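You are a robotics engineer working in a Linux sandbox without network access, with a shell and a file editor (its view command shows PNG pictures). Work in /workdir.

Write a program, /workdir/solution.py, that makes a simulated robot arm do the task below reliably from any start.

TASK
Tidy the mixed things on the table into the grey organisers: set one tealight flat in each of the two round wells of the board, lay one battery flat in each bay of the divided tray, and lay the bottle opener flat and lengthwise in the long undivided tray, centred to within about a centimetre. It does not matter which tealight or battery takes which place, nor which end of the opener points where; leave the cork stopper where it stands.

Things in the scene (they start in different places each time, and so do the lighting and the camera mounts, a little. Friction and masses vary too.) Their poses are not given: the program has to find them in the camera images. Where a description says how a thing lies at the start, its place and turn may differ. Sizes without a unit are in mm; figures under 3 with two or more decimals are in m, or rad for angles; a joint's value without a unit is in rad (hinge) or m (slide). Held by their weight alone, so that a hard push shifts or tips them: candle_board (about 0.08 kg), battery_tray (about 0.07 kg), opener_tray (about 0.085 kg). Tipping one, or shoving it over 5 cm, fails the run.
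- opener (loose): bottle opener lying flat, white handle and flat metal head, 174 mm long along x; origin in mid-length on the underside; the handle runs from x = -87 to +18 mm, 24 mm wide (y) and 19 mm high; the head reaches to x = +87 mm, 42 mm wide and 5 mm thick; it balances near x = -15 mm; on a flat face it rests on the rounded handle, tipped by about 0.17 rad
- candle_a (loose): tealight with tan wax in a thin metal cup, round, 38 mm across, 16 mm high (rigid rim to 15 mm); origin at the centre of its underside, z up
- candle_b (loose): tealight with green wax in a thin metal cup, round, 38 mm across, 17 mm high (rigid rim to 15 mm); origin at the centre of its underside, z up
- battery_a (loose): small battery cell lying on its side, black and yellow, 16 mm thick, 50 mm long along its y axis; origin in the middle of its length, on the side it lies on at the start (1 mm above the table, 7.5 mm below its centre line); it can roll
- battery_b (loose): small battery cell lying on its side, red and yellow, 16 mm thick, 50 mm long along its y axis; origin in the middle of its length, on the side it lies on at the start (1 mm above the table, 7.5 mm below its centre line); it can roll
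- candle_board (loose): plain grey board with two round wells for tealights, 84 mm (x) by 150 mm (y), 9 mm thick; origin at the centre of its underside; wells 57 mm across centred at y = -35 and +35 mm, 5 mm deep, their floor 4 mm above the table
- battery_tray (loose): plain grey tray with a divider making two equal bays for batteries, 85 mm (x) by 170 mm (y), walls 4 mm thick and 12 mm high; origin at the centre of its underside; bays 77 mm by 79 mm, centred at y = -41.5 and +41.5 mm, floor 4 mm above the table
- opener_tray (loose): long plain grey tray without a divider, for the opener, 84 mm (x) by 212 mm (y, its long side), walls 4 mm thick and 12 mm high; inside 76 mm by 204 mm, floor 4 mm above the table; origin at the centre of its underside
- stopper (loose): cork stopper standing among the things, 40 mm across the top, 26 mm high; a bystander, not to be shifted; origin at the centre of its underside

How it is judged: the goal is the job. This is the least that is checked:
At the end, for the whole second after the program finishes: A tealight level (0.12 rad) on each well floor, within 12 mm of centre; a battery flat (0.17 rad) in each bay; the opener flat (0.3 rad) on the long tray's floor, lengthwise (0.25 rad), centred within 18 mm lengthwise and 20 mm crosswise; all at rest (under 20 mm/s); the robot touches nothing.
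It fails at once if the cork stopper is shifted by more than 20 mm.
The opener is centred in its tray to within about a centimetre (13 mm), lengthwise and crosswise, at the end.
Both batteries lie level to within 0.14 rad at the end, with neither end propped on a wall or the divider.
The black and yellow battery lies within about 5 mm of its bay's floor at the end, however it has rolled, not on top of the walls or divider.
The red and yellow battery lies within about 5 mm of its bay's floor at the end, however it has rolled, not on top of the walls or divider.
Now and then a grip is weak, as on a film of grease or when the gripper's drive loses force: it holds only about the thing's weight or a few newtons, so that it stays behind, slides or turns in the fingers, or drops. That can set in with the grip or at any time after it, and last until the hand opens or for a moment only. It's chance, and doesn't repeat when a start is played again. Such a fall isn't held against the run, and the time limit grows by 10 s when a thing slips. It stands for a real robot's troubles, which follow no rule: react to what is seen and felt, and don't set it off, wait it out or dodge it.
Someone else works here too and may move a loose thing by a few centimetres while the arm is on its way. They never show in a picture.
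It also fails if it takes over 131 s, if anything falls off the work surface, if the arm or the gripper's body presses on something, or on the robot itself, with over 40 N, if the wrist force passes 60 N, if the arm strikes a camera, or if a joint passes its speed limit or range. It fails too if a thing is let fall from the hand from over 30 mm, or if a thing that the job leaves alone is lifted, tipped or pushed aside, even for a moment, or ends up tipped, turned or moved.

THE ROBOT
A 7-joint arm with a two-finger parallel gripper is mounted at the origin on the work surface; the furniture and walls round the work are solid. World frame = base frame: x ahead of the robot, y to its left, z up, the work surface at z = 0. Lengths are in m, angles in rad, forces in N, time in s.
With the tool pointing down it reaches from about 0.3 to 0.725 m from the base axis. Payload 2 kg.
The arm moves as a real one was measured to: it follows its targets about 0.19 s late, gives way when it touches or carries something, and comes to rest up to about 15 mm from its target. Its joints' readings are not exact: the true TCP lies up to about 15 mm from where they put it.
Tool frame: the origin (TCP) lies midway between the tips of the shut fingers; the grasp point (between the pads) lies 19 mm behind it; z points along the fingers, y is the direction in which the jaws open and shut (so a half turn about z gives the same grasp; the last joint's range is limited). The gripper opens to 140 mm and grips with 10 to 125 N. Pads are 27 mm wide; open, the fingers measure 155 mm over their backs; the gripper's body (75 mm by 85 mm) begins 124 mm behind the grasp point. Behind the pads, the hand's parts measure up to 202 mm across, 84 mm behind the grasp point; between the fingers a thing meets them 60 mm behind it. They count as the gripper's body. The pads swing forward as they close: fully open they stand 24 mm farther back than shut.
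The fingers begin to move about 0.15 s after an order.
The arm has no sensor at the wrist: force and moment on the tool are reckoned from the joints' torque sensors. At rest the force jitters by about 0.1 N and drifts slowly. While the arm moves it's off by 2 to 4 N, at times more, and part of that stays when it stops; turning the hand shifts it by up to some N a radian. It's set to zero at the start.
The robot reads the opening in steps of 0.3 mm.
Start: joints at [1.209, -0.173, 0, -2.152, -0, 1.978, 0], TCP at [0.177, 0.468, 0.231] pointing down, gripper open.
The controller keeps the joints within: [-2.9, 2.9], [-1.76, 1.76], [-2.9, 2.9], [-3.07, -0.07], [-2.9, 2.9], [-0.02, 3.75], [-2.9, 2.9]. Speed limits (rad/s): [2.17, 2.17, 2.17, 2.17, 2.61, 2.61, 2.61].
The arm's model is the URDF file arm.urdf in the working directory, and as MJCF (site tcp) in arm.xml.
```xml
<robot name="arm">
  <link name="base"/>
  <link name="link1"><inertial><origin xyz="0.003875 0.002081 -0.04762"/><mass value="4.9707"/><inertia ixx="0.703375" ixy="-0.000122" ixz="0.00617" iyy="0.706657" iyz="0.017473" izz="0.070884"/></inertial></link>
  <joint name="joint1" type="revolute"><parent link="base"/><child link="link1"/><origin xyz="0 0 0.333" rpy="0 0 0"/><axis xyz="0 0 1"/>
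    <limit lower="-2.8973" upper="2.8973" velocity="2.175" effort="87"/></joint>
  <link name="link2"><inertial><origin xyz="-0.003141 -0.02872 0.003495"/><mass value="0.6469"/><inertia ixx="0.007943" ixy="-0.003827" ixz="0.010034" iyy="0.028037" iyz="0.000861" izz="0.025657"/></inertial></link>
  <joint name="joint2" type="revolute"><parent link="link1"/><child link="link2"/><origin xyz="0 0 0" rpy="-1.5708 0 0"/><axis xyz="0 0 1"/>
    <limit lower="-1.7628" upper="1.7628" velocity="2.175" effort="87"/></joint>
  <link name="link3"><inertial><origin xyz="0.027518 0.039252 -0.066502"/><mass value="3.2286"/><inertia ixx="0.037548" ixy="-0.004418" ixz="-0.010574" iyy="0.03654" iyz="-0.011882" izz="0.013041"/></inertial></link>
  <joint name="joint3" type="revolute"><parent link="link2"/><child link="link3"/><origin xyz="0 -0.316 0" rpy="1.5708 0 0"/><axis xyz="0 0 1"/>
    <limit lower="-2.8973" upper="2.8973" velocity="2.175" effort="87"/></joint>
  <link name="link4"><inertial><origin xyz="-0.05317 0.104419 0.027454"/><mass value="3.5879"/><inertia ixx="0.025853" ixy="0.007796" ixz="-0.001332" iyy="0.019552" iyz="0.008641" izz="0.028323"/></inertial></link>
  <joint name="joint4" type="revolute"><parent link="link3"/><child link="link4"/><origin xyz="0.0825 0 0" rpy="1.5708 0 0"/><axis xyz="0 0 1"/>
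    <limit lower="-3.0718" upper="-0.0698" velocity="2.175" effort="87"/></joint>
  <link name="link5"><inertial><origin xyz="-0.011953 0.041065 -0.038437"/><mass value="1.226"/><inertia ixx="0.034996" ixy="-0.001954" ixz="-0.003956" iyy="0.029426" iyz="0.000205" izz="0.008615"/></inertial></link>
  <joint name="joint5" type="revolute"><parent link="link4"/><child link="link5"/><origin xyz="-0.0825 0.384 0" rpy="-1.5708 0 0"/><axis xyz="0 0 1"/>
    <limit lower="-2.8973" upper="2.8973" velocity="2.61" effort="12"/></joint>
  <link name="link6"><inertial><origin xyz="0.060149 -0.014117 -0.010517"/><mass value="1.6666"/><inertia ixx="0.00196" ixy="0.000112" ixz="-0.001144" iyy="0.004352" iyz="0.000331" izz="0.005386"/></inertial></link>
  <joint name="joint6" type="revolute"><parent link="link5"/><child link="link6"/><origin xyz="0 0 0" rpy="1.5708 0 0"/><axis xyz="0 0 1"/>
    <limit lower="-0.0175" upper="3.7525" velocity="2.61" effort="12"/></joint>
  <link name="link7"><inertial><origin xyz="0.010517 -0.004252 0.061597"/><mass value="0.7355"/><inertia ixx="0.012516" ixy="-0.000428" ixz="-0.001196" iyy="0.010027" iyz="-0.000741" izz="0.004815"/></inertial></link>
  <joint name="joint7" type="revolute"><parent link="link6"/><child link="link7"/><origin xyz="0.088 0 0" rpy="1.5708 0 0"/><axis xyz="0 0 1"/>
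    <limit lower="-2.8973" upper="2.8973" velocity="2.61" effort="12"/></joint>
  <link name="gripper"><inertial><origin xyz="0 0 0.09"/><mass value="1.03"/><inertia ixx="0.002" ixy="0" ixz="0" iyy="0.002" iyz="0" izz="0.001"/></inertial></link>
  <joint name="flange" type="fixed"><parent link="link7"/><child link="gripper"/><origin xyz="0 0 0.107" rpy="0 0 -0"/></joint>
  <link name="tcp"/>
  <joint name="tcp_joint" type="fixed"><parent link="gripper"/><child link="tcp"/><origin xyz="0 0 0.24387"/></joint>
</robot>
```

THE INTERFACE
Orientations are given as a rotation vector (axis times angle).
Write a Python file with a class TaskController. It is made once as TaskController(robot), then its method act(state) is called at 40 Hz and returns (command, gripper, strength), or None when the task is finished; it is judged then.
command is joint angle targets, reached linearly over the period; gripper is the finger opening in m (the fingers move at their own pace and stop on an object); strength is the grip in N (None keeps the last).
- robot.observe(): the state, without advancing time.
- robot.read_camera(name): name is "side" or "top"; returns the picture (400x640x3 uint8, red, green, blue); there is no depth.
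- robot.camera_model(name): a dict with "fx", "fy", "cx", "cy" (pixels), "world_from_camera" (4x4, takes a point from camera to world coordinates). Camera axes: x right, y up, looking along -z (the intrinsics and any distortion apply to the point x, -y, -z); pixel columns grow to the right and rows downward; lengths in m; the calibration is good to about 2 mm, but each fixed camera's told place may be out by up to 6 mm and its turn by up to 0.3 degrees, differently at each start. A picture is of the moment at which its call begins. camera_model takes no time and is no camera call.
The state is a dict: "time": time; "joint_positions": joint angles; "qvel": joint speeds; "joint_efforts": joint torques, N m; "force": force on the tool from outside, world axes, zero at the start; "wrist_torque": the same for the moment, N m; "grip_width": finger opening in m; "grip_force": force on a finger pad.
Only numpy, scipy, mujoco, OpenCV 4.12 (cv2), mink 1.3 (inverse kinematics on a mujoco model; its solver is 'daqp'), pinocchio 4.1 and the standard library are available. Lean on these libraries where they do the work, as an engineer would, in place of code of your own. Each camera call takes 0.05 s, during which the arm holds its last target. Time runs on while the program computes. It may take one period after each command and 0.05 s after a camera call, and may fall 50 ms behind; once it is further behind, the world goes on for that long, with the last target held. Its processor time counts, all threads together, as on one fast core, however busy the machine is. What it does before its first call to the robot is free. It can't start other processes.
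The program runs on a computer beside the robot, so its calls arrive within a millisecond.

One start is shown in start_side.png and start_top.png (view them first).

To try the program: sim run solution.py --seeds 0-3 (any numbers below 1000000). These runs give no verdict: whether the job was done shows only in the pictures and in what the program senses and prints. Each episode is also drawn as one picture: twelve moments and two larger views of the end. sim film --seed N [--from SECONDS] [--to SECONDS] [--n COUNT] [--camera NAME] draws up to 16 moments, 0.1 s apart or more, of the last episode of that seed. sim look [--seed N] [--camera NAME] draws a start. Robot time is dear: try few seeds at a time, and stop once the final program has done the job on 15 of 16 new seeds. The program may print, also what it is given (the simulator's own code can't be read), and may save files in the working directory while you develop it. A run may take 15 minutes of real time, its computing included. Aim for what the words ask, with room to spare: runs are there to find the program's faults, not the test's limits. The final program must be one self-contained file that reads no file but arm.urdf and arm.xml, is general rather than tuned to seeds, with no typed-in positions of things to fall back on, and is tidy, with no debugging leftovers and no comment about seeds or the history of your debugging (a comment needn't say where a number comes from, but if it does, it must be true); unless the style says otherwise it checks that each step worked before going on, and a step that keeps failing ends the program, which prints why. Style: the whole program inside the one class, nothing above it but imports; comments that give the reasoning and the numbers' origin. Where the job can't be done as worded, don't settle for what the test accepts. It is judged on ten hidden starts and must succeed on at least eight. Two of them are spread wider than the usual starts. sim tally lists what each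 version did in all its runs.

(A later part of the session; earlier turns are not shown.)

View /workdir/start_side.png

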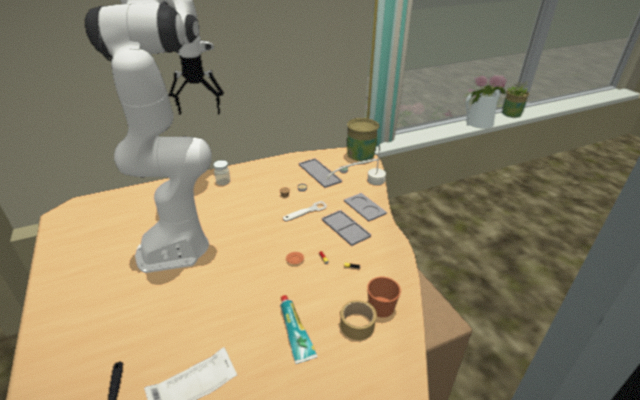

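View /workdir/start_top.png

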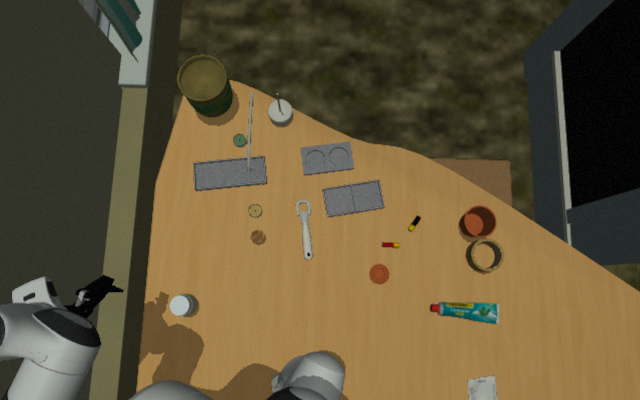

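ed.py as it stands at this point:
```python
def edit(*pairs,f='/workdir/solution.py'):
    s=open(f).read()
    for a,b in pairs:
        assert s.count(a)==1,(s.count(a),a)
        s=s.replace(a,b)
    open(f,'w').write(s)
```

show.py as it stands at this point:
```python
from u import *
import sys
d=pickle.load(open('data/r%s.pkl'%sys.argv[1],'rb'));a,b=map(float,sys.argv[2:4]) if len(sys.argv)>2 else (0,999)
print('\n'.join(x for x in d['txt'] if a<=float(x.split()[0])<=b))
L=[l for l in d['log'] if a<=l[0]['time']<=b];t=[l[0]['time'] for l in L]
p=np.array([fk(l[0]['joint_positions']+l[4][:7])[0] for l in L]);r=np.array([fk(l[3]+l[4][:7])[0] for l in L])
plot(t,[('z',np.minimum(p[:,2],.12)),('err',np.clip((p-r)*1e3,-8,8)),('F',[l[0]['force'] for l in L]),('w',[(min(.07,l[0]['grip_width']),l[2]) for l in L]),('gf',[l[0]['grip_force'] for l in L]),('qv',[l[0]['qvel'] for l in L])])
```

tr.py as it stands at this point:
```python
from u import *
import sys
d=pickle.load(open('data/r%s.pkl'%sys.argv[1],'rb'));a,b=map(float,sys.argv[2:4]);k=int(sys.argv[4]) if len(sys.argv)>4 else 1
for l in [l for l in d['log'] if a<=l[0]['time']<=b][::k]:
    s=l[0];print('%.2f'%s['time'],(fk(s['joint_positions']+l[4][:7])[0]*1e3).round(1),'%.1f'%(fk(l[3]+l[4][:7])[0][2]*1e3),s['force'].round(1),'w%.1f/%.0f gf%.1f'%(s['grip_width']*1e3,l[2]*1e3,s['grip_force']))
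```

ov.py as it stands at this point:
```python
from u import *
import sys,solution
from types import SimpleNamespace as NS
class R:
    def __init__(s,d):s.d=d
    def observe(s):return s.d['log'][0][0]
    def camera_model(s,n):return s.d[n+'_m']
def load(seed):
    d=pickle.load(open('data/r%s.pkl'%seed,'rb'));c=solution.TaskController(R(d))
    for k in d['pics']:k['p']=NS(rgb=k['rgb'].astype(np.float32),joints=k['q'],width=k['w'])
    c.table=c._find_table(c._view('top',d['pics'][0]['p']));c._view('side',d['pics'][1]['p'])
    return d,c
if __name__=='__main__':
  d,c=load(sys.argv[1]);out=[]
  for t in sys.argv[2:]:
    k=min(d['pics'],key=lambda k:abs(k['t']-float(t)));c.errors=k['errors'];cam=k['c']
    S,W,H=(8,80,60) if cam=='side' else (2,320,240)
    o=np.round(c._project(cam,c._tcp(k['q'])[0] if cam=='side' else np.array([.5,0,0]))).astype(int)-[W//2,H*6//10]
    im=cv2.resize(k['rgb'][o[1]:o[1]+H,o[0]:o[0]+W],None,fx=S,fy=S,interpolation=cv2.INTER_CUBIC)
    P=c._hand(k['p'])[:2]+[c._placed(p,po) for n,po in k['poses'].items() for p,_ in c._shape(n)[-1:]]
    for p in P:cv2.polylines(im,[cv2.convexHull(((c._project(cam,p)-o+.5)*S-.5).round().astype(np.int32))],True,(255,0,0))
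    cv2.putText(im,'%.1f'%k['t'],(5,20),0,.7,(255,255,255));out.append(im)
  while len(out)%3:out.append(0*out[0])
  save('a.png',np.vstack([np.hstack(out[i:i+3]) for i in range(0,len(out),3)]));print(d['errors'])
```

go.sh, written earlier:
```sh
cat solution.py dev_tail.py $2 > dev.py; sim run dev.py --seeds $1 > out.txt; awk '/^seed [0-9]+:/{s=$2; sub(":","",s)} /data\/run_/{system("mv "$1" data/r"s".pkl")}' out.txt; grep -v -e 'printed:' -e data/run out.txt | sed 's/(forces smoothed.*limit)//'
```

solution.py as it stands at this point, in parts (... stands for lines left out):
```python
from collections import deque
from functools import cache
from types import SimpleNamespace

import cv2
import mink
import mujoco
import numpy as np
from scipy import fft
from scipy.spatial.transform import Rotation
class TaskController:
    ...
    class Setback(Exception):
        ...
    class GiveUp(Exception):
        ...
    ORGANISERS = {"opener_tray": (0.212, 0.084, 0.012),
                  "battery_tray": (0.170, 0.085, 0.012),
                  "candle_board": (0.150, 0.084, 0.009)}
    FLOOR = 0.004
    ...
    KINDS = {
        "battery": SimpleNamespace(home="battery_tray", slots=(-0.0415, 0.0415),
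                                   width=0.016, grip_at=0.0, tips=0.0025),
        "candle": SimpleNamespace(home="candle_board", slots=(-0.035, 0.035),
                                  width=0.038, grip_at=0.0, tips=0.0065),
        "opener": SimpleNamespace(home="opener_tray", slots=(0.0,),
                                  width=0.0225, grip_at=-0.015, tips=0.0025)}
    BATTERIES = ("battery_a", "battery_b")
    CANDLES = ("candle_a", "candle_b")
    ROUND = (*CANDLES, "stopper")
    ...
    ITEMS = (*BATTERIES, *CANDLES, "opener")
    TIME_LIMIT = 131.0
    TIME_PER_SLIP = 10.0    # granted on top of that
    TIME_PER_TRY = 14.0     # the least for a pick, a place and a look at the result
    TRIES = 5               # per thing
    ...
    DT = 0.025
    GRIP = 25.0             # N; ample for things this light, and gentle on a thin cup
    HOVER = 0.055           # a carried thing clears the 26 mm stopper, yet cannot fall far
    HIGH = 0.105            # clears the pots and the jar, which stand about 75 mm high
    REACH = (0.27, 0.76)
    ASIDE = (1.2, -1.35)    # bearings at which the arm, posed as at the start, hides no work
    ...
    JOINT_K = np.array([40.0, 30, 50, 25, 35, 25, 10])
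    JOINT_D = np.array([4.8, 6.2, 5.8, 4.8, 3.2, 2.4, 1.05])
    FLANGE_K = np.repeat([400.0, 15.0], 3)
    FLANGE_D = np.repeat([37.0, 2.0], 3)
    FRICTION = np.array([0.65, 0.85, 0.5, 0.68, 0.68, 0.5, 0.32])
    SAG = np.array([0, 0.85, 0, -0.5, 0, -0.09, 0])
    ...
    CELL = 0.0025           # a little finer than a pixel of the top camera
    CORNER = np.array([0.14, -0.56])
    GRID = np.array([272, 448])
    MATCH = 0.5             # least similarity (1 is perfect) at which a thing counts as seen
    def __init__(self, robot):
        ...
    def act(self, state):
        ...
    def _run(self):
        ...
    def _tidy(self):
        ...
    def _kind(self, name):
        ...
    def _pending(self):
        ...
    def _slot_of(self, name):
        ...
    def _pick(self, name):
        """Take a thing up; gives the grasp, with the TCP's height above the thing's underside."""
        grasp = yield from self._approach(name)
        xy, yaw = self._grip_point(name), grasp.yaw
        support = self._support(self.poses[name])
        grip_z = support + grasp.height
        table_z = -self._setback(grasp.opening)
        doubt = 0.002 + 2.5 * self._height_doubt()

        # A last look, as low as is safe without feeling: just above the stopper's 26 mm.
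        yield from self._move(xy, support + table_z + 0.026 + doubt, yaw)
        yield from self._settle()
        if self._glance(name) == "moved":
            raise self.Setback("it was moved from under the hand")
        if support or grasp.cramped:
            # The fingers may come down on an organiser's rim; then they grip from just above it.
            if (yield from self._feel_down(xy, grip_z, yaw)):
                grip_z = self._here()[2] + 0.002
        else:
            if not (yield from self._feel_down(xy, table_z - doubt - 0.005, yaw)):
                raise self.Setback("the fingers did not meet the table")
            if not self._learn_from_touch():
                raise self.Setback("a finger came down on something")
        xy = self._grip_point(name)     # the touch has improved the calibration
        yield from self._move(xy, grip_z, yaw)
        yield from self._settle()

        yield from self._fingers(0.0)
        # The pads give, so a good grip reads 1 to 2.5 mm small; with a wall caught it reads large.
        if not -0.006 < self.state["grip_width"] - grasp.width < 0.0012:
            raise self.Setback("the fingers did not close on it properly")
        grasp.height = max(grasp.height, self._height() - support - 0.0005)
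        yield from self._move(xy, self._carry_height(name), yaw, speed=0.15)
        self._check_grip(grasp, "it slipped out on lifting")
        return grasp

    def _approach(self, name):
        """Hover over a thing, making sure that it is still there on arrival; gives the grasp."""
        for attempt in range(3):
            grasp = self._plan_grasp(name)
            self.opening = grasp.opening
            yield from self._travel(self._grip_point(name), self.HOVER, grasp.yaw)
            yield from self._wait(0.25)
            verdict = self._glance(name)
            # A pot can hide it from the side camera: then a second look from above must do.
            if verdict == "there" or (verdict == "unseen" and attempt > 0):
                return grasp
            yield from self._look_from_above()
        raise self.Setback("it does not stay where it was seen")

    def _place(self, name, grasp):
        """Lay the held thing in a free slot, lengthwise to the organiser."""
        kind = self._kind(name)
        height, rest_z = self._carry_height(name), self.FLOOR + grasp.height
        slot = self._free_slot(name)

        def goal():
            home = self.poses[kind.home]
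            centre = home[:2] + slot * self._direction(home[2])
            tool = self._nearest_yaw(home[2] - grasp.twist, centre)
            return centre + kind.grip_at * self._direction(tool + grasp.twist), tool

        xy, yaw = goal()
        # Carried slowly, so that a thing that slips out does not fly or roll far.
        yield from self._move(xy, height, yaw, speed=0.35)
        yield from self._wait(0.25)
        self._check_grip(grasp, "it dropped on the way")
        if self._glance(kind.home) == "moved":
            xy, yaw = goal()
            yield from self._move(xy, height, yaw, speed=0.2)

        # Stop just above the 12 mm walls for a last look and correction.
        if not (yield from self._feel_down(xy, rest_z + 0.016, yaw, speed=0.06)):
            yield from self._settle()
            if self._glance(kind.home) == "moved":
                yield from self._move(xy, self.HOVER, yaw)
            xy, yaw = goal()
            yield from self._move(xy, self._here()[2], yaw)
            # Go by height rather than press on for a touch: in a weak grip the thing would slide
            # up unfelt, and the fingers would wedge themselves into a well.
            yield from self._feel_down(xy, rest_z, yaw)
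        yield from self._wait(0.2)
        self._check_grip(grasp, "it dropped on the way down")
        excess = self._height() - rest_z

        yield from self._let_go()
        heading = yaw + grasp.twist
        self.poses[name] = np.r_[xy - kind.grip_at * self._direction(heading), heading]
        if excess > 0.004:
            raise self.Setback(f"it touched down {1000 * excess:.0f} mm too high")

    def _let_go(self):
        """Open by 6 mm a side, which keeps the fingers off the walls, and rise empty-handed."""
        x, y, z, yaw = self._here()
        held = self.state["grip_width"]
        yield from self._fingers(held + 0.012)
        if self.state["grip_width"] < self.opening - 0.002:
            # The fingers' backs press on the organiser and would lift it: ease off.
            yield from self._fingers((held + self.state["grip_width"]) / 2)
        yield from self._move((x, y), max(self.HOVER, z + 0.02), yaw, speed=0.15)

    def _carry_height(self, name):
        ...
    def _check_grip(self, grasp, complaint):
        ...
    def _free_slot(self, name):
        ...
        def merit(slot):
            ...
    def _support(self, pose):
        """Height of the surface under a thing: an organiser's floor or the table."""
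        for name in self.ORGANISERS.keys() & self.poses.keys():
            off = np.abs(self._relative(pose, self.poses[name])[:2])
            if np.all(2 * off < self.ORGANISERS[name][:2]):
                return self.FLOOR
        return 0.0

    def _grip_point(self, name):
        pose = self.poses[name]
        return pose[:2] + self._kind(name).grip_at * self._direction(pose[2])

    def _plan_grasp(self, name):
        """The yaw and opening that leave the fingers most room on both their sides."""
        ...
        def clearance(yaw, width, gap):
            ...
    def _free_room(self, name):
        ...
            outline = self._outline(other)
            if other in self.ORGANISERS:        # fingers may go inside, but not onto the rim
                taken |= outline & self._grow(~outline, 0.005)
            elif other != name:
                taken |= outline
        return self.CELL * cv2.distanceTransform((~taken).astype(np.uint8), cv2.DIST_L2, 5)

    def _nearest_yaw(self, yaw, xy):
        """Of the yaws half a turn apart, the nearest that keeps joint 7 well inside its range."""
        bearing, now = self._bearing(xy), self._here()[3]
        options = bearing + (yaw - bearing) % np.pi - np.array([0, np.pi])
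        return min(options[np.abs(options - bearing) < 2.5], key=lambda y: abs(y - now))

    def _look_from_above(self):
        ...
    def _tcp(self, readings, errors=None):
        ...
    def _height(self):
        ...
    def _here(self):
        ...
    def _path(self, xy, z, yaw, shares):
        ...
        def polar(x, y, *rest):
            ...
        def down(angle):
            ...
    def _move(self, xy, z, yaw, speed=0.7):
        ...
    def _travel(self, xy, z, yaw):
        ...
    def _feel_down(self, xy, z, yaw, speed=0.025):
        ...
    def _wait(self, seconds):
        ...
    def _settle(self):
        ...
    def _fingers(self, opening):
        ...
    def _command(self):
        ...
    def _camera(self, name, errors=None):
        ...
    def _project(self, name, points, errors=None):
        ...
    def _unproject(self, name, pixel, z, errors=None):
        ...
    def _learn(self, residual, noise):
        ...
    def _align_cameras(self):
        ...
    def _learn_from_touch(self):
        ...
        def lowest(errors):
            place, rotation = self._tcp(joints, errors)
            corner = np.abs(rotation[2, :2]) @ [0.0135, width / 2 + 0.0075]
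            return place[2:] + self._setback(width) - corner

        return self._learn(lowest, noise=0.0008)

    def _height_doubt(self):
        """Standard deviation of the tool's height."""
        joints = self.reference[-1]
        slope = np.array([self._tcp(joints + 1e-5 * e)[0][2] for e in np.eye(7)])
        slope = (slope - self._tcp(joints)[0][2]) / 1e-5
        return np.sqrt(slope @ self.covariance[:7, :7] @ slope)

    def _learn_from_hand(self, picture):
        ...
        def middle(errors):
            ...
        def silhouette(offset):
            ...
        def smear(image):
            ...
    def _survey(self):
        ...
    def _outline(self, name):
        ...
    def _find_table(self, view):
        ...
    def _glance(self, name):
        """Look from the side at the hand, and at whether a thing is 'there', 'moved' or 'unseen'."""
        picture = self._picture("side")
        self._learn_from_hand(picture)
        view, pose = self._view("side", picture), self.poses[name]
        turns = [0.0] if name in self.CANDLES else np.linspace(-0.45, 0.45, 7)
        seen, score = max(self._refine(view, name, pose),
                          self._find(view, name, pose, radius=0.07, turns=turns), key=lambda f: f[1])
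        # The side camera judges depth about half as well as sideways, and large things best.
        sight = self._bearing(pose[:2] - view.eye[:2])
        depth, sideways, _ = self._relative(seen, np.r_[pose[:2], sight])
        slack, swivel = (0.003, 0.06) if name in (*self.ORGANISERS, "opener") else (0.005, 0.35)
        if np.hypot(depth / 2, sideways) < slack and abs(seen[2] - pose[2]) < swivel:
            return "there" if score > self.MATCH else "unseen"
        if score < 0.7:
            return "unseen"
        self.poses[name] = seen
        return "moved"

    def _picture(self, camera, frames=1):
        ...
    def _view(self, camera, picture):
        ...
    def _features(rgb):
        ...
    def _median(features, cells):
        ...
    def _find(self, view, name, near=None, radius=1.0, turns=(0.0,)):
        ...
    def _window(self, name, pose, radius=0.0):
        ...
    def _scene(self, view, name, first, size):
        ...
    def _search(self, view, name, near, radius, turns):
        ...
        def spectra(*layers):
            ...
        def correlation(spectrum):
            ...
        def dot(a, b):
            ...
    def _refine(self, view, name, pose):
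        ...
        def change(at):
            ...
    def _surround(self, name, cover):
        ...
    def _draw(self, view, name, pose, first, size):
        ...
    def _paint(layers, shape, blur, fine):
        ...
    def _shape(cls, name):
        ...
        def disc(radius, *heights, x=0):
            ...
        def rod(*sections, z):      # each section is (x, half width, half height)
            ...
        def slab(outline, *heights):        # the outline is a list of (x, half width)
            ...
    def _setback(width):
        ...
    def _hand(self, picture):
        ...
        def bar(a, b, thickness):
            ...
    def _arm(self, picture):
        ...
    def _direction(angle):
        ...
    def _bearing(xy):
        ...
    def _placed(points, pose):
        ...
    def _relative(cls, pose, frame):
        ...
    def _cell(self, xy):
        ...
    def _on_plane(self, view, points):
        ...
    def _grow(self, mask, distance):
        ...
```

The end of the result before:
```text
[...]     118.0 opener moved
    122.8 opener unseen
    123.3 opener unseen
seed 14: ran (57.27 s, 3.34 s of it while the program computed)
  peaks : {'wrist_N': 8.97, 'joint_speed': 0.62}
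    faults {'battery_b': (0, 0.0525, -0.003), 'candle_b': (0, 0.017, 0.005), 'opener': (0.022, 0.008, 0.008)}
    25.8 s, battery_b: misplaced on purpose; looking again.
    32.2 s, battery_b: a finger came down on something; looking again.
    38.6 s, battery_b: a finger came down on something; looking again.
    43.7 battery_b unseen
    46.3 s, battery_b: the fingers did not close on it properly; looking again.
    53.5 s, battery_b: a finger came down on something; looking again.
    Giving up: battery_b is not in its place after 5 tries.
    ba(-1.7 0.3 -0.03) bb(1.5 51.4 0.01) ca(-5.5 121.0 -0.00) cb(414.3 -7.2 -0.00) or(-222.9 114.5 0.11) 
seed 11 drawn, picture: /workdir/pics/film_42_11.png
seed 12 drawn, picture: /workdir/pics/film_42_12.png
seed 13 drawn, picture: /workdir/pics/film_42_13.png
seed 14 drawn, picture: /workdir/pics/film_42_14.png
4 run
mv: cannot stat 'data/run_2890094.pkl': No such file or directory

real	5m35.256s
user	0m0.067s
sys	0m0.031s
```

```bash
cd /workdir; python3 - <<'E'
from ed import edit
s=open('solution.py').read()
a=s.index("    def _grip_point(");b=s.index("    def _nearest_yaw")
s=s[:a]+'''    def _grip_point(self, name, grasp):
        return self.poses[name][:2] + grasp.offset * self._direction(grasp.yaw)

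    def _plan_grasp(self, name):
        """The grasp that leaves the fingers most room on both their sides."""
        kind, pose = self._kind(name), self.poses[name]
        if not self.REACH[0] < np.linalg.norm(pose[:2]) < self.REACH[1]:
            raise self.GiveUp(f"{name} lies out of reach")

        # Ways to hold it: yaw, the TCP's offset across the pads, the width between them, and
        # how much room it is worth giving up to avoid that way.
        ways = [(pose[2], kind.grip_at, kind.width, 0.0)]
        if name in self.BATTERIES:
            # One that has rolled up to a wall is taken by its 50 mm length, near the pads' edge.
            ways += [(pose[2] + np.pi / 2, offset, 0.050, 0.003 + abs(offset) / 9)
                     for offset in (0.0, -0.009, 0.009)]
        elif name in self.CANDLES:
            # Any yaw will do; best if the side camera sees between the fingers.
            sight = self._bearing(pose[:2] - self._camera("side")[1][:2])
            ways = [(sight + turn, 0.0, kind.width, 0.002 * abs(turn))
                    for turn in np.radians(np.arange(-90, 90, 10))]

        room, options = self._free_room(name), []
        for (yaw, offset, width, cost), gap in product(ways, (0.007, 0.005, 0.010, 0.013)):
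            x, y, side = np.meshgrid(np.linspace(-0.0135, 0.0135, 8),
                                     np.linspace(-gap / 2, 0.0075, 5), (-1, 1))
            pads = np.c_[offset + x.ravel(), (side * (width / 2 + gap + y)).ravel(), np.zeros(x.size)]
            clear = np.clip(room(self._placed(pads, (*pose[:2], yaw))), 0, gap)
            options.append(((clear > 0, clear - cost), yaw, offset, width, gap, clear))
        _, yaw, offset, width, gap, clear = max(options, key=lambda option: option[0])
        tool = self._nearest_yaw(yaw, pose[:2])
        return SimpleNamespace(yaw=tool, offset=offset * np.cos(tool - yaw), width=width,
                               opening=width + 2 * gap, height=kind.tips - self._setback(width),
                               twist=0.0 if name in self.CANDLES else pose[2] - tool,
                               cramped=clear < 0.002)

    def _free_room(self, name):
        """A function giving the distance of some points from all that the fingers must miss."""
        # Specks and the thin rod, which offers no resistance, are not obstacles.
        taken = self._grow(~self._grow(~self.clutter, 0.0075), 0.0075)
        for other in self.poses.keys() - {name, *self.ORGANISERS}:
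            taken |= self._outline(other)
        field = self.CELL * cv2.distanceTransform((~taken).astype(np.uint8), cv2.DIST_L2, 5)

        def room(points):
            least = field[tuple(self._cell(points[:, :2]).T)].min()
            # The fingers may go inside an organiser, but not onto its 4 mm walls or divider.
            for other, size in self.ORGANISERS.items():
                local = np.abs(self._relative(points, self.poses[other])[:, :2])
                outside = np.max(local - np.divide(size[:2], 2), axis=1)
                if other == "battery_tray":
                    outside = np.maximum(outside, -local[:, 0] - 0.002)
                least = min(least, np.abs(outside + 0.002).min() - 0.002)
            return least

        return room

'''+s[b:]
a=s.index("    def _approach(");b=s.index("    def _place(")
s=s[:a]+'''    def _approach(self, name):
        """Hover just over a thing, making sure that it is still there; gives the grasp."""
        # The side camera misplaces a thing that may be propped on a rim, as it lies higher.
        ask_side = not self._support(self.poses[name])
        for _ in range(3):
            grasp = self._plan_grasp(name)
            self.opening = grasp.opening
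            xy, expected = self._grip_point(name, grasp), self.poses[name].copy()
            yield from self._travel(xy, self.HOVER, grasp.yaw)
            yield from self._wait(0.25)
            if self._glance(name if ask_side else None) == "there":
                # A last look, as low as is safe without feeling: just above the stopper's 26 mm.
                low = self._support(expected) + 0.026 + self._height_margin()
                yield from self._move(xy, low - self._setback(grasp.opening), grasp.yaw)
                yield from self._settle()
                if self._glance(name if ask_side else None) != "moved":
                    return grasp
            yield from self._look_from_above()
            # If it has not moved after all, the side view was hidden or misled.
            ask_side &= np.linalg.norm((self.poses[name] - expected)[:2]) > 0.005
        raise self.Setback("it does not stay where it was seen")

'''+s[b:]
open('solution.py','w').write(s)
edit(("from functools import cache\n","from functools import cache\nfrom itertools import product\n"),
("xy, yaw = self._grip_point(name), grasp.yaw","xy, yaw = self._grip_point(name, grasp), grasp.yaw"),
("xy = self._grip_point(name)     #","xy = self._grip_point(name, grasp)      #"),
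('''        table_z = -self._setback(grasp.opening)
        doubt = 0.002 + 2.5 * self._height_doubt()

        # A last look, as low as is safe without feeling: just above the stopper's 26 mm.
        yield from self._move(xy, support + table_z + 0.026 + doubt, yaw)
        yield from self._settle()
        if self._glance(name) == "moved":
            raise self.Setback("it was moved from under the hand")
''',''),
('''            if not (yield from self._feel_down(xy, table_z - doubt - 0.005, yaw)):''','''            deepest = -self._setback(grasp.opening) - self._height_margin() - 0.006
            if not (yield from self._feel_down(xy, deepest, yaw)):'''),
('''    def _height_doubt(self):
        """Standard deviation of the tool's height."""''','''    def _height_margin(self):
        """How far out the tool's height may be: 2 mm of tracking and 2.5 sigma of calibration."""'''),
("return np.sqrt(slope @","return 0.002 + 2.5 * np.sqrt(slope @"),
("centre + kind.grip_at * self._direction(tool + grasp.twist), tool","centre + grasp.offset * self._direction(tool), tool"),
('''        heading = yaw + grasp.twist
        self.poses[name] = np.r_[xy - kind.grip_at * self._direction(heading), heading]''','''        self.poses[name] = np.r_[xy - grasp.offset * self._direction(yaw), yaw + grasp.twist]'''),
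('''        self._learn_from_hand(picture)
''','''        self._learn_from_hand(picture)
        if name is None:
            return "there"
'''),
('''"""Open by 6 mm a side, which keeps the fingers off the walls, and rise empty-handed."""''','''"""Open just enough to free the thing, so as to miss the walls, and rise empty-handed."""'''),
("self._fingers(held + 0.012)","self._fingers(held + (0.012 if held < 0.045 else 0.008))"))
E
time sh go.sh 11-14 fault.py
```

```text
seed 11: stopped at 29.57 s: the program stopped with an error, or used up its computing time (29.57 s, 2.82 s of it while the program computed)
  peaks : {'wrist_N': 9.73, 'joint_speed': 0.6}
    Traceback (most recent call last):
      File "/workdir/dev.py", line 1017, in act
        try:o=super().act(st)
              ~~~~~~~~~~~^^^^
      File "/workdir/dev.py", line 114, in act
        self.reference.append(next(self.job))
                              ~~~~^^^^^^^^^^
      File "/workdir/dev.py", line 123, in _run
        yield from self._tidy()
      File "/workdir/dev.py", line 141, in _tidy
        grasp = yield from self._pick(name)
                ^^^^^^^^^^^^^^^^^^^^^^^^^^^
      File "/workdir/dev.py", line 1041, in _pick
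        s.cur=n;s.say('PICK',n);return (yield from super()._pick(n))
                                        ^^^^^^^^^^^^^^^^^^^^^^^^^^^
      File "/workdir/dev.py", line 176, in _pick
        grasp = yield from self._approach(name)
                ^^^^^^^^^^^^^^^^^^^^^^^^^^^^^^^
      File "/workdir/dev.py", line 213, in _approach
        if self._glance(name if ask_side else None) == "there":
           ~~~~~~~~~~~~^^^^^^^^^^^^^^^^^^^^^^^^^^^^
      File "/workdir/dev.py", line 1034, in _glance
        r=super()._glance(n);s.say(' glance',n,r,'miss',(s._tcp(s.state['joint_positions'])[0]-s._here()[:3])*1e3)
                             ~~~~~^^^^^^^^^^^^^^^^^^^^^^^^^^^^^^^^^^^^^^^^^^^^^^^^^^^^^^^^^^^^^^^^^^^^^^^^^^^^^^^^
      File "/workdir/dev.py", line 1014, in say
        def say(s,*a): s.txt.append('%.1f '%s.state['time']+' '.join(str(np.round(x,2)) if not isinstance(x,str) else x for x in a))
                                                            ~~~~~~~~^^^^^^^^^^^^^^^^^^^^^^^^^^^^^^^^^^^^^^^^^^^^^^^^^^^^^^^^^^^^^^^
      File "/workdir/dev.py", line 1014, in <genexpr>
        def say(s,*a): s.txt.append('%.1f '%s.state['time']+' '.join(str(np.round(x,2)) if not isinstance(x,str) else x for x in a))
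                                                                         ~~~~~~~~^^^^^
    TypeError: unsupported operand type(s) for *: 'NoneType' and 'float'
    faults {'battery_b': (0.026, 0, 0.008), 'candle_a': (0, 0.036, 0.005), 'opener': (0, 0.027, 0.008)}
    24.4 s, battery_b: misplaced on purpose; looking again.
seed 12: stopped at 30.88 s: the program stopped with an error, or used up its computing time (30.88 s, 2.83 s of it while the program computed)
  peaks : {'wrist_N': 6.25, 'joint_speed': 0.61}
    Traceback (most recent call last):
      File "/workdir/dev.py", line 1017, in act
        try:o=super().act(st)
              ~~~~~~~~~~~^^^^
      File "/workdir/dev.py", line 114, in act
        self.reference.append(next(self.job))
                              ~~~~^^^^^^^^^^
      File "/workdir/dev.py", line 123, in _run
        yield from self._tidy()
      File "/workdir/dev.py", line 141, in _tidy
        grasp = yield from self._pick(name)
                ^^^^^^^^^^^^^^^^^^^^^^^^^^^
      File "/workdir/dev.py", line 1041, in _pick
        s.cur=n;s.say('PICK',n);return (yield from super()._pick(n))
                                        ^^^^^^^^^^^^^^^^^^^^^^^^^^^
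      File "/workdir/dev.py", line 176, in _pick
        grasp = yield from self._approach(name)
                ^^^^^^^^^^^^^^^^^^^^^^^^^^^^^^^
      File "/workdir/dev.py", line 213, in _approach
        if self._glance(name if ask_side else None) == "there":
           ~~~~~~~~~~~~^^^^^^^^^^^^^^^^^^^^^^^^^^^^
      File "/workdir/dev.py", line 1034, in _glance
        r=super()._glance(n);s.say(' glance',n,r,'miss',(s._tcp(s.state['joint_positions'])[0]-s._here()[:3])*1e3)
                             ~~~~~^^^^^^^^^^^^^^^^^^^^^^^^^^^^^^^^^^^^^^^^^^^^^^^^^^^^^^^^^^^^^^^^^^^^^^^^^^^^^^^^
      File "/workdir/dev.py", line 1014, in say
        def say(s,*a): s.txt.append('%.1f '%s.state['time']+' '.join(str(np.round(x,2)) if not isinstance(x,str) else x for x in a))
                                                            ~~~~~~~~^^^^^^^^^^^^^^^^^^^^^^^^^^^^^^^^^^^^^^^^^^^^^^^^^^^^^^^^^^^^^^^
      File "/workdir/dev.py", line 1014, in <genexpr>
        def say(s,*a): s.txt.append('%.1f '%s.state['time']+' '.join(str(np.round(x,2)) if not isinstance(x,str) else x for x in a))
                                                                         ~~~~~~~~^^^^^
    TypeError: unsupported operand type(s) for *: 'NoneType' and 'float'
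    faults {'battery_b': (0.026, 0, 0.008), 'candle_a': (0, 0.036, 0.005), 'opener': (0, 0.027, 0.008)}
    26.0 s, battery_b: misplaced on purpose; looking again.
seed 13: stopped at 68.96 s: the program stopped with an error, or used up its computing time (68.96 s, 2.71 s of it while the program computed)
  peaks : {'wrist_N': 9.84, 'joint_speed': 0.66}; upsets: ['candle_a was moved 32 mm at 2.9 s']
    Traceback (most recent call last):
      File "/workdir/dev.py", line 1017, in act
        try:o=super().act(st)
              ~~~~~~~~~~~^^^^
      File "/workdir/dev.py", line 114, in act
        self.reference.append(next(self.job))
                              ~~~~^^^^^^^^^^
      File "/workdir/dev.py", line 123, in _run
        yield from self._tidy()
      File "/workdir/dev.py", line 141, in _tidy
        grasp = yield from self._pick(name)
                ^^^^^^^^^^^^^^^^^^^^^^^^^^^
      File "/workdir/dev.py", line 1041, in _pick
        s.cur=n;s.say('PICK',n);return (yield from super()._pick(n))
                                        ^^^^^^^^^^^^^^^^^^^^^^^^^^^
      File "/workdir/dev.py", line 176, in _pick
        grasp = yield from self._approach(name)
                ^^^^^^^^^^^^^^^^^^^^^^^^^^^^^^^
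      File "/workdir/dev.py", line 213, in _approach
        if self._glance(name if ask_side else None) == "there":
           ~~~~~~~~~~~~^^^^^^^^^^^^^^^^^^^^^^^^^^^^
      File "/workdir/dev.py", line 1034, in _glance
        r=super()._glance(n);s.say(' glance',n,r,'miss',(s._tcp(s.state['joint_positions'])[0]-s._here()[:3])*1e3)
                             ~~~~~^^^^^^^^^^^^^^^^^^^^^^^^^^^^^^^^^^^^^^^^^^^^^^^^^^^^^^^^^^^^^^^^^^^^^^^^^^^^^^^^
      File "/workdir/dev.py", line 1014, in say
        def say(s,*a): s.txt.append('%.1f '%s.state['time']+' '.join(str(np.round(x,2)) if not isinstance(x,str) else x for x in a))
                                                            ~~~~~~~~^^^^^^^^^^^^^^^^^^^^^^^^^^^^^^^^^^^^^^^^^^^^^^^^^^^^^^^^^^^^^^^
      File "/workdir/dev.py", line 1014, in <genexpr>
        def say(s,*a): s.txt.append('%.1f '%s.state['time']+' '.join(str(np.round(x,2)) if not isinstance(x,str) else x for x in a))
                                                                         ~~~~~~~~^^^^^
    TypeError: unsupported operand type(s) for *: 'NoneType' and 'float'
    faults {'battery_b': (0, 0.0525, -0.003), 'candle_b': (0, 0.017, 0.005), 'opener': (0.022, 0.008, 0.008)}
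    14.0 s, battery_a: it touched down 4 mm too high; looking again.
    27.7 s, battery_b: misplaced on purpose; looking again.
    33.5 battery_b unseen
    63.6 s, candle_b: misplaced on purpose; looking again.
seed 14: ran (64.2 s, 3.27 s of it while the program computed)
  peaks : {'wrist_N': 9.37, 'joint_speed': 0.62}
    faults {'battery_b': (0, 0.0525, -0.003), 'candle_b': (0, 0.017, 0.005), 'opener': (0.022, 0.008, 0.008)}
    26.3 s, battery_b: misplaced on purpose; looking again.
    34.0 s, battery_b: the fingers did not close on it properly; looking again.
    42.5 s, battery_b: the fingers did not close on it properly; looking again.
    51.1 s, battery_b: the fingers did not close on it properly; looking again.
    59.6 s, battery_b: the fingers did not close on it properly; looking again.
    Giving up: battery_b is not in its place after 5 tries.
    ba(-1.2 -0.7 -0.05) bb(-2.3 50.7 0.02) ca(-5.6 121.0 -0.00) cb(414.2 -7.1 -0.00) or(-222.9 114.4 0.11) 
seed 11 drawn, picture: /workdir/pics/film_46_11.png
seed 12 drawn, picture: /workdir/pics/film_46_12.png
seed 13 drawn, picture: /workdir/pics/film_46_13.png
seed 14 drawn, picture: /workdir/pics/film_46_14.png
4 run

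real	2m42.238s
user	0m0.071s
sys	0m0.031s
```

```bash
cd /workdir; sed -i "s/s.say(' glance',n,r/s.say(' glance',str(n),r/" dev_tail.py; python3 show.py 14 26 64 | grep -e fingers -e 'top battery_[bt]'; python3 show.py 13 0 64 | grep -e fingers -e 'top battery_[bt]'; python3 tr.py 13 7 13.5 12; wc -l solution.py; grep -c 'def ' solution.py; grep -o 'def [a-z_]*' solution.py | sort | uniq -d
```

```text
28.3    find top battery_tray 0.98 [-0.07  0.01  0.  ]
28.3    find top battery_b 0.01 [ 2.5  14.92  0.03]
28.3    find top battery_b 0.96 [ 0.48 -0.29  4.82]
34.0 fingers 0.0 18.76 26.77 [ 485.02 -285.29    4.99] [-1.59 -0.28 -2.48]
34.3 fingers 30.76 30.8 0.0 [ 484.86 -285.19    4.95] [-1.25 -0.02 -1.17]
37.0    find top battery_tray 0.98 [-0.38  0.66  0.01]
37.0    find top battery_b 0.95 [ 0.01  0.21 -0.01]
42.5 fingers 0.0 18.76 26.56 [ 485.03 -285.17    5.06] [ 1.62  1.59 -2.58]
42.9 fingers 30.76 30.8 0.0 [ 484.88 -285.08    5.03] [ 1.61  1.55 -1.53]
45.5    find top battery_tray 0.98 [-0.2  -0.27 -0.01]
45.5    find top battery_b 0.95 [ 0.06  0.25 -0.01]
51.1 fingers 0.0 18.76 26.47 [ 484.79 -285.35    5.1 ] [ 0.46  0.23 -3.81]
51.4 fingers 30.76 30.8 0.0 [ 484.65 -285.26    5.07] [ 0.68 -0.05 -2.87]
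54.1    find top battery_tray 0.98 [-0.63 -0.05 -0.01]
54.1    find top battery_b 0.95 [-0.3   0.17 -0.02]
59.6 fingers 0.0 18.76 26.56 [ 484.51 -285.2     5.11] [ 0.81  1.08 -1.05]
60.0 fingers 30.76 30.8 0.0 [ 484.37 -285.12    5.07] [1.07 0.74 0.27]
62.6    find top battery_tray 0.98 [-0.82 -0.21 -0.01]
62.6    find top battery_b 0.96 [-0.09  0.05 -0.  ]
0.0    find top battery_tray 0.99 [0.65 0.06 1.32]
0.0    find top battery_b 0.93 [ 0.55 -0.28  4.8 ]
8.4 fingers 0.0 14.84 26.69 [621.86 213.82   2.76] [2.44 1.7  0.78]
13.4 fingers 26.28 26.32 0.0 [637.87  15.07  11.  ] [0.61 0.32 3.25]
16.5    find top battery_tray 0.98 [ 0.11 -0.03  0.  ]
16.5    find top battery_b 0.92 [-0.01  0.13  0.  ]
23.2 fingers 0.0 14.84 26.78 [ 546.47 -282.69    2.59] [2.75 0.44 0.71]
27.1 fingers 26.84 26.88 0.0 [605.49 108.55  13.2 ] [1.1  1.39 1.97]
29.9    find top battery_tray 0.98 [-0.01 -0.02  0.  ]
29.9    find top battery_b 0.01 [ -4.9  -12.37   0.02]
29.9    find top battery_b 0.92 [0.61 0.11 4.45]
36.2 fingers 0.0 49.0 24.87 [598.36 110.24   1.05] [ 5.15  2.99 -0.27]
40.4 fingers 57.0 57.12 0.0 [648.37  96.7    4.39] [3.05 2.22 0.02]
46.9 fingers 0.0 35.56 24.57 [425.91 362.22   6.36] [7.84 0.41 0.15]
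54.0 fingers 47.56 47.6 0.0 [ 622.24 -177.73    9.55] [5.95 1.25 1.5 ]
59.7 fingers 0.0 35.28 24.55 [ 403.37 -181.18    6.13] [ 4.85  0.44 -0.55]
63.0 fingers 47.28 47.32 0.03 [ 615.36 -106.15   14.46] [5.44 0.59 2.02]
7.02 [622.2 216.9  -1. ] -1.0 [-0.5 -1.  14.7] w42.0/42 gf8.1
7.32 [621.  213.    0.3] 2.6 [1.9 0.8 0.8] w42.0/42 gf0.0
7.62 [621.  212.6   0.3] 2.6 [2.5 1.  1.1] w42.0/42 gf0.0
7.92 [621.6 212.9   1.7] 2.6 [2.1 1.3 0.8] w42.0/42 gf0.0
8.22 [621.7 213.4   2.1] 2.6 [0.9 0.8 3.8] w14.8/0 gf27.6
8.52 [621.9 213.9   2.9] 2.8 [ 2.3  1.6 -0. ] w14.8/0 gf26.7
8.82 [622.2 213.9  28.1] 30.6 [ 1.1  0.6 -0.4] w14.3/0 gf30.4
9.12 [621.9 213.6  55.7] 55.0 [1.9 2.2 0.6] w14.3/0 gf30.4
9.42 [625.8 195.9  54.5] 55.0 [ 1.   3.2 -0.2] w14.3/0 gf30.5
9.72 [639.1 104.3  53.6] 55.0 [2.8 1.2 1. ] w14.3/0 gf30.5
10.02 [638.2  23.5  54. ] 55.0 [ 1.4 -1.1 -0. ] w14.3/0 gf30.5
10.32 [637.   13.5  53.8] 55.0 [ 1.4  1.6 -0.1] w14.3/0 gf30.5
10.67 [637.1  13.3  52.9] 52.6 [1.7 1.  0.6] w14.3/0 gf30.5
10.97 [635.6  13.7  37.1] 35.1 [2.9 2.3 1.3] w14.3/0 gf30.5
11.27 [636.5  14.1  21. ] 22.6 [0.7 1.1 0.1] w14.3/0 gf30.5
11.57 [636.5  14.3  21. ] 22.6 [0.2 1.2 0.3] w14.3/0 gf30.5
11.87 [636.6  14.6  21.1] 22.6 [0.5 0.8 0.4] w14.3/0 gf30.5
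12.22 [637.3  14.8  21.6] 22.6 [ 0.6  0.5 -0.4] w14.3/0 gf30.5
12.52 [637.3  14.8  21.5] 19.2 [ 0.7  0.7 -0.4] w14.3/0 gf30.5
12.82 [636.6  14.9  14. ] 11.8 [ 0.6 -0.2  1.7] w14.3/0 gf30.5
13.12 [637.9  15.1  11. ] 10.7 [0.2 0.4 5.3] w14.3/26 gf30.7
13.42 [637.9  15.1  11. ] 10.7 [0.6 0.3 3.1] w26.3/26 gf0.0
1006 solution.py
83
```

```bash
cd /workdir; python3 - <<'E'
from ed import edit
edit(("np.linspace(-gap / 2, 0.0075, 5)","np.linspace(-gap, 0.0075, 7)"),
("            x, y, side = np.meshgrid(","            # All that the fingers, 27 mm wide and 7.5 mm thick, sweep over as they close.\n            x, y, side = np.meshgrid("))
E
time sh go.sh 11-14 fault.py
```

```text
seed 11: ran (124.69 s, 7.62 s of it while the program computed)
  peaks : {'wrist_N': 10.57, 'joint_speed': 0.61}
    faults {'battery_b': (0.026, 0, 0.008), 'candle_a': (0, 0.036, 0.005), 'opener': (0, 0.027, 0.008)}
    24.4 s, battery_b: misplaced on purpose; looking again.
    48.4 s, candle_a: misplaced on purpose; looking again.
    83.3 s, opener: misplaced on purpose; looking again.
    91.5 s, opener: the fingers did not close on it properly; looking again.
    100.5 s, opener: the fingers did not close on it properly; looking again.
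    109.7 s, opener: the fingers did not close on it properly; looking again.
    118.9 s, opener: the fingers did not close on it properly; looking again.
    Giving up: opener is not in its place after 5 tries.
    ba(0.3 0.4 -0.02) bb(-1.5 0.5 0.02) ca(-0.4 0.1 -0.00) cb(-2.6 1.7 -0.00) or(0.8 26.0 0.03) 
seed 12: ran (102.36 s, 4.93 s of it while the program computed)
  peaks : {'wrist_N': 8.78, 'joint_speed': 0.62}
    faults {'battery_b': (0.026, 0, 0.008), 'candle_a': (0, 0.036, 0.005), 'opener': (0, 0.027, 0.008)}
    26.6 s, battery_b: misplaced on purpose; looking again.
    49.0 s, candle_a: misplaced on purpose; looking again.
    85.1 s, opener: misplaced on purpose; looking again.
    Done: all five things were seen in their places.
    ba(4.4 0.6 0.03) bb(-2.6 1.7 0.02) ca(1.0 -1.0 0.00) cb(0.7 1.0 -0.00) or(-0.3 -0.4 -0.04) 
seed 13: ran (110.22 s, 5.92 s of it while the program computed)
  peaks : {'wrist_N': 10.04, 'joint_speed': 0.66}; upsets: ['candle_a was moved 32 mm at 5.0 s']
    faults {'battery_b': (0, 0.0525, -0.003), 'candle_b': (0, 0.017, 0.005), 'opener': (0.022, 0.008, 0.008)}
    25.6 s, battery_b: misplaced on purpose; looking again.
    31.6 battery_b unseen
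    61.1 s, candle_b: misplaced on purpose; looking again.
    85.0 s, opener: misplaced on purpose; looking again.
    93.7 s, opener: it slipped out on lifting; looking again.
    Done: all five things were seen in their places.
    ba(0.8 0.8 0.01) bb(-1.4 1.2 -0.01) ca(1.3 2.1 0.00) cb(-0.9 3.5 0.00) or(-1.8 1.7 -0.02) 
seed 14: ran (100.88 s, 4.18 s of it while the program computed)
  peaks : {'wrist_N': 9.6, 'joint_speed': 0.62}
    faults {'battery_b': (0, 0.0525, -0.003), 'candle_b': (0, 0.017, 0.005), 'opener': (0.022, 0.008, 0.008)}
    26.2 s, battery_b: misplaced on purpose; looking again.
    59.1 s, candle_b: misplaced on purpose; looking again.
    83.2 s, opener: misplaced on purpose; looking again.
    Done: all five things were seen in their places.
    ba(-2.3 -0.6 -0.01) bb(-0.0 1.2 -0.03) ca(-0.6 -0.8 0.00) cb(4.3 2.3 -0.00) or(0.0 0.6 0.01) 
seed 11 drawn, picture: /workdir/pics/film_50_11.png
seed 12 drawn, picture: /workdir/pics/film_50_12.png
seed 13 drawn, picture: /workdir/pics/film_50_13.png
seed 14 drawn, picture: /workdir/pics/film_50_14.png
4 run

real	4m39.592s
user	0m0.061s
sys	0m0.046s
```

```bash
cd /workdir; python3 show.py 11 82 125 | grep -e fingers -e 'top opener'; python3 show.py 12 84 125 | grep -e fingers -e 'top opener';python3 show.py 13 84 125 | grep -e fingers -e 'top opener'; python3 tr.py 11 89.5 92 5; python3 ov.py 11 86 89 122 ; cp a.png b.png; python3 ov.py 13 87 96 108; python3 -c "
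import cv2,numpy as np;cv2.imwrite('a.png',np.vstack([cv2.imread('b.png'),cv2.imread('a.png')]))"
```

View /workdir/a.png

```text
82.8 fingers 32.16 32.2 0.0 [604.61 115.5   13.56] [-0.51 -0.12  1.86]
85.6    find top opener_tray 0.99 [-0.44 -0.14  0.  ]
85.6    find top opener -0.02 [-2.570e+00  1.254e+01 -1.000e-02]
85.6    find top opener 0.68 [0.6  0.13 1.64]
91.5 fingers 0.0 23.8 24.55 [606.16 117.11   6.05] [ 1.18 -0.21  0.63]
91.8 fingers 35.8 35.84 0.0 [606.22 116.76   6.05] [0.89 0.09 0.98]
94.7    find top opener_tray 0.99 [4.4  0.94 0.02]
94.7    find top opener 0.66 [ 3.4  -0.04 -0.  ]
94.7    find top opener 0.71 [0.61 0.13 1.66]
100.5 fingers 0.0 23.8 24.5 [610.7  117.13   6.02] [-0.21 -0.63 -0.09]
100.8 fingers 35.8 35.84 0.0 [610.69 117.1    6.  ] [ 0.07 -0.76  0.66]
103.7    find top opener_tray 0.99 [4.24 1.03 0.02]
103.7    find top opener 0.64 [ 3.97 -0.23 -0.  ]
103.7    find top opener 0.68 [0.61 0.13 1.65]
109.7 fingers 0.0 23.8 24.36 [614.57 117.01   6.  ] [-0.87 -0.9   0.32]
110.1 fingers 35.8 35.84 0.0 [614.56 116.91   5.99] [-1.46 -1.39  1.06]
113.0    find top opener_tray 0.99 [3.45 0.78 0.01]
113.0    find top opener 0.62 [3.35 0.68 0.01]
113.0    find top opener 0.68 [0.62 0.13 1.66]
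118.9 fingers 0.0 23.8 24.37 [618.09 117.66   6.03] [0.44 0.48 1.28]
119.3 fingers 35.8 35.84 0.0 [618.07 117.73   6.03] [1.37 0.06 1.47]
122.1    find top opener_tray 0.99 [3.42 0.94 0.01]
122.1    find top opener 0.63 [3.29 0.35 0.01]
122.1    find top opener 0.67 [0.62 0.13 1.67]
84.5 fingers 32.72 32.76 0.0 [381.41 155.77  13.86] [-2.21 -1.19 -1.53]
87.0    find top opener_tray 0.99 [-0.26 -0.07 -0.  ]
87.0    find top opener 0.01 [12.75  7.18  0.  ]
87.0    find top opener 0.85 [0.38 0.17 1.6 ]
92.9 fingers 0.0 19.88 25.27 [385.77 155.16  12.06] [-2.9   0.71 -0.69]
98.2 fingers 31.88 31.92 0.0 [408.45 155.73  12.1 ] [-2.14 -0.56 -0.89]
100.8    find top opener_tray 0.99 [ 0.59  0.24 -0.  ]
100.8    find top opener 0.9 [ 0.98 -0.05 -0.04]
84.5 fingers 32.72 32.76 0.0 [509.33 206.38  13.9 ] [6.24 1.39 0.26]
87.0    find top opener_tray 1.0 [ 0.05 -0.14 -0.  ]
87.0    find top opener 0.03 [-5.  12.9 -0. ]
87.0    find top opener 0.85 [0.5  0.22 1.74]
92.4 fingers 0.0 20.44 24.85 [507.47 207.16   6.01] [5.05 0.75 2.44]
95.5    find top opener_tray 0.99 [ 0.04 -0.25  0.  ]
95.5    find top opener 0.89 [ 0.51 -7.89  0.04]
100.5 fingers 0.0 20.44 24.69 [508.66 199.18   6.02] [5.42 1.75 1.73]
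105.9 fingers 32.44 32.48 0.0 [513.88 228.24   5.98] [6.68 1.93 0.82]
108.6    find top opener_tray 1.0 [-0.08  0.35 -0.  ]
108.6    find top opener 0.88 [-1.45 -1.64 -0.02]
89.52 [606.  116.8  33.2] 32.4 [ 0.8 -0.9  2.3] w36.4/36 gf0.0
89.64 [606.  116.8  32.4] 31.4 [ 0.5 -1.4  2.9] w36.4/36 gf0.0
89.77 [606.4 116.9  28.7] 28.4 [ 0.8 -1.   1.5] w36.4/36 gf0.0
89.89 [606.2 116.9  24.5] 25.3 [ 0.3 -0.9  0.9] w36.4/36 gf0.0
90.02 [606.1 116.9  21.4] 22.2 [0.3 0.  0.9] w36.4/36 gf0.0
90.14 [606.4 116.9  19.2] 19.1 [-0.4 -0.4  1.7] w36.4/36 gf0.0
90.27 [606.4 116.9  16.6] 16.0 [-0.  -0.9  1.1] w36.4/36 gf0.0
90.39 [606.1 117.   13.3] 12.9 [ 0.3 -2.1  1. ] w36.4/36 gf0.0
90.52 [606.  117.1   9.7] 9.8 [-0.2 -0.9  0.7] w36.4/36 gf0.0
90.64 [606.1 117.2   6.6] 7.0 [ 0.  -0.9  1. ] w36.4/36 gf0.1
90.77 [606.  117.2   5.9] 6.4 [ 0.3 -0.9  1.6] w36.4/36 gf0.1
90.89 [606.  117.2   5.9] 6.4 [ 0.1 -0.8  1.3] w36.4/36 gf0.1
91.02 [606.  117.2   5.9] 6.4 [ 0.1 -0.7  1.2] w36.4/36 gf0.0
91.14 [606.  117.2   5.9] 6.4 [-0.4 -0.5  1.3] w36.4/0 gf0.1
91.27 [606.  117.2   5.9] 6.4 [-0.4 -0.4  0.9] w36.4/0 gf0.1
91.39 [606.2 117.1   6. ] 6.4 [ 1.3 -0.1  1.4] w23.8/0 gf24.7
91.52 [606.2 117.1   6.1] 6.4 [ 1.  -0.2  0.9] w23.8/36 gf24.6
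91.64 [606.2 117.1   6. ] 6.4 [ 1.  -0.2  0.6] w28.0/36 gf0.0
91.77 [606.2 116.8   6. ] 6.4 [1.1 0.1 1.7] w35.8/36 gf0.0
91.89 [606.3 116.6   6.1] 6.4 [1.2 0.1 0.8] w35.8/36 gf0.0
[ 0.0041  0.0084  0.0034 -0.0028  0.0021 -0.003   0.      0.0043  0.0005  0.0024  0.0004 -0.0034  0.0013 -0.     -0.0012 -0.0014 -0.0009  0.0014 -0.0021]
[ 0.0017  0.0087  0.0029 -0.0028  0.0019 -0.0012 -0.     -0.0011 -0.0019 -0.0014 -0.0015  0.0014  0.      0.0016 -0.0011 -0.0003 -0.0009 -0.002  -0.001 ]
```

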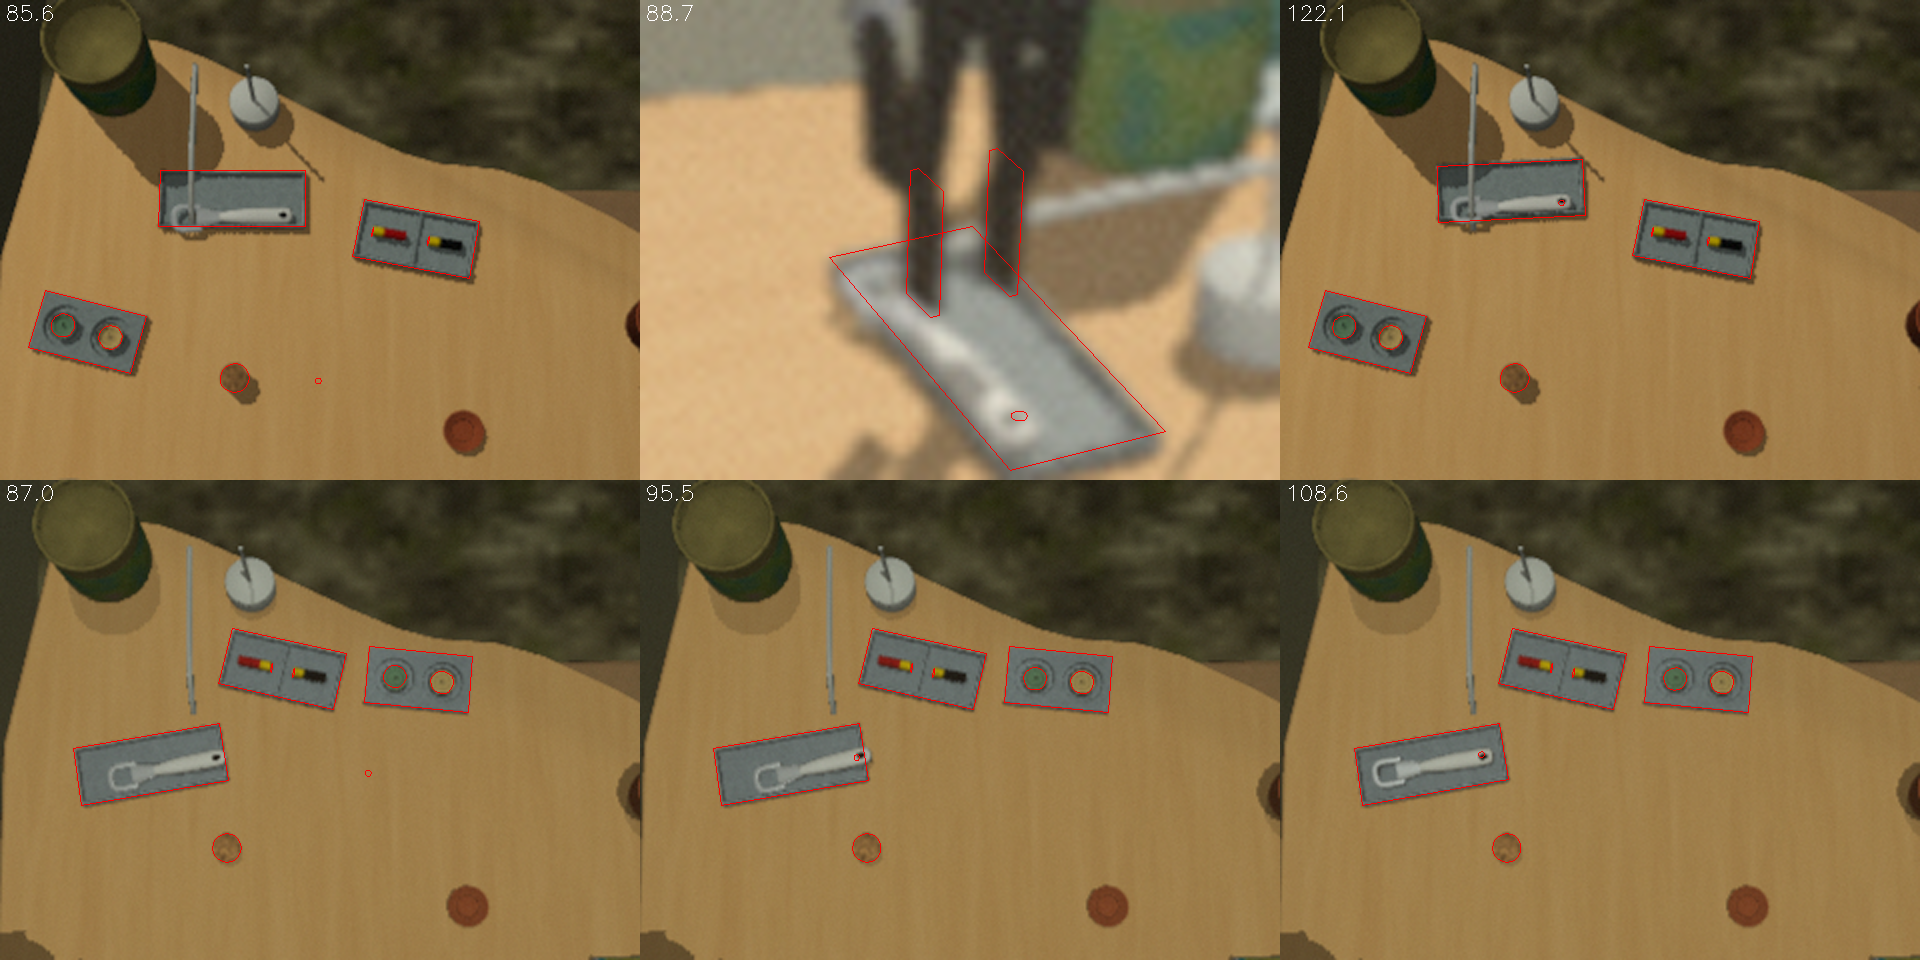

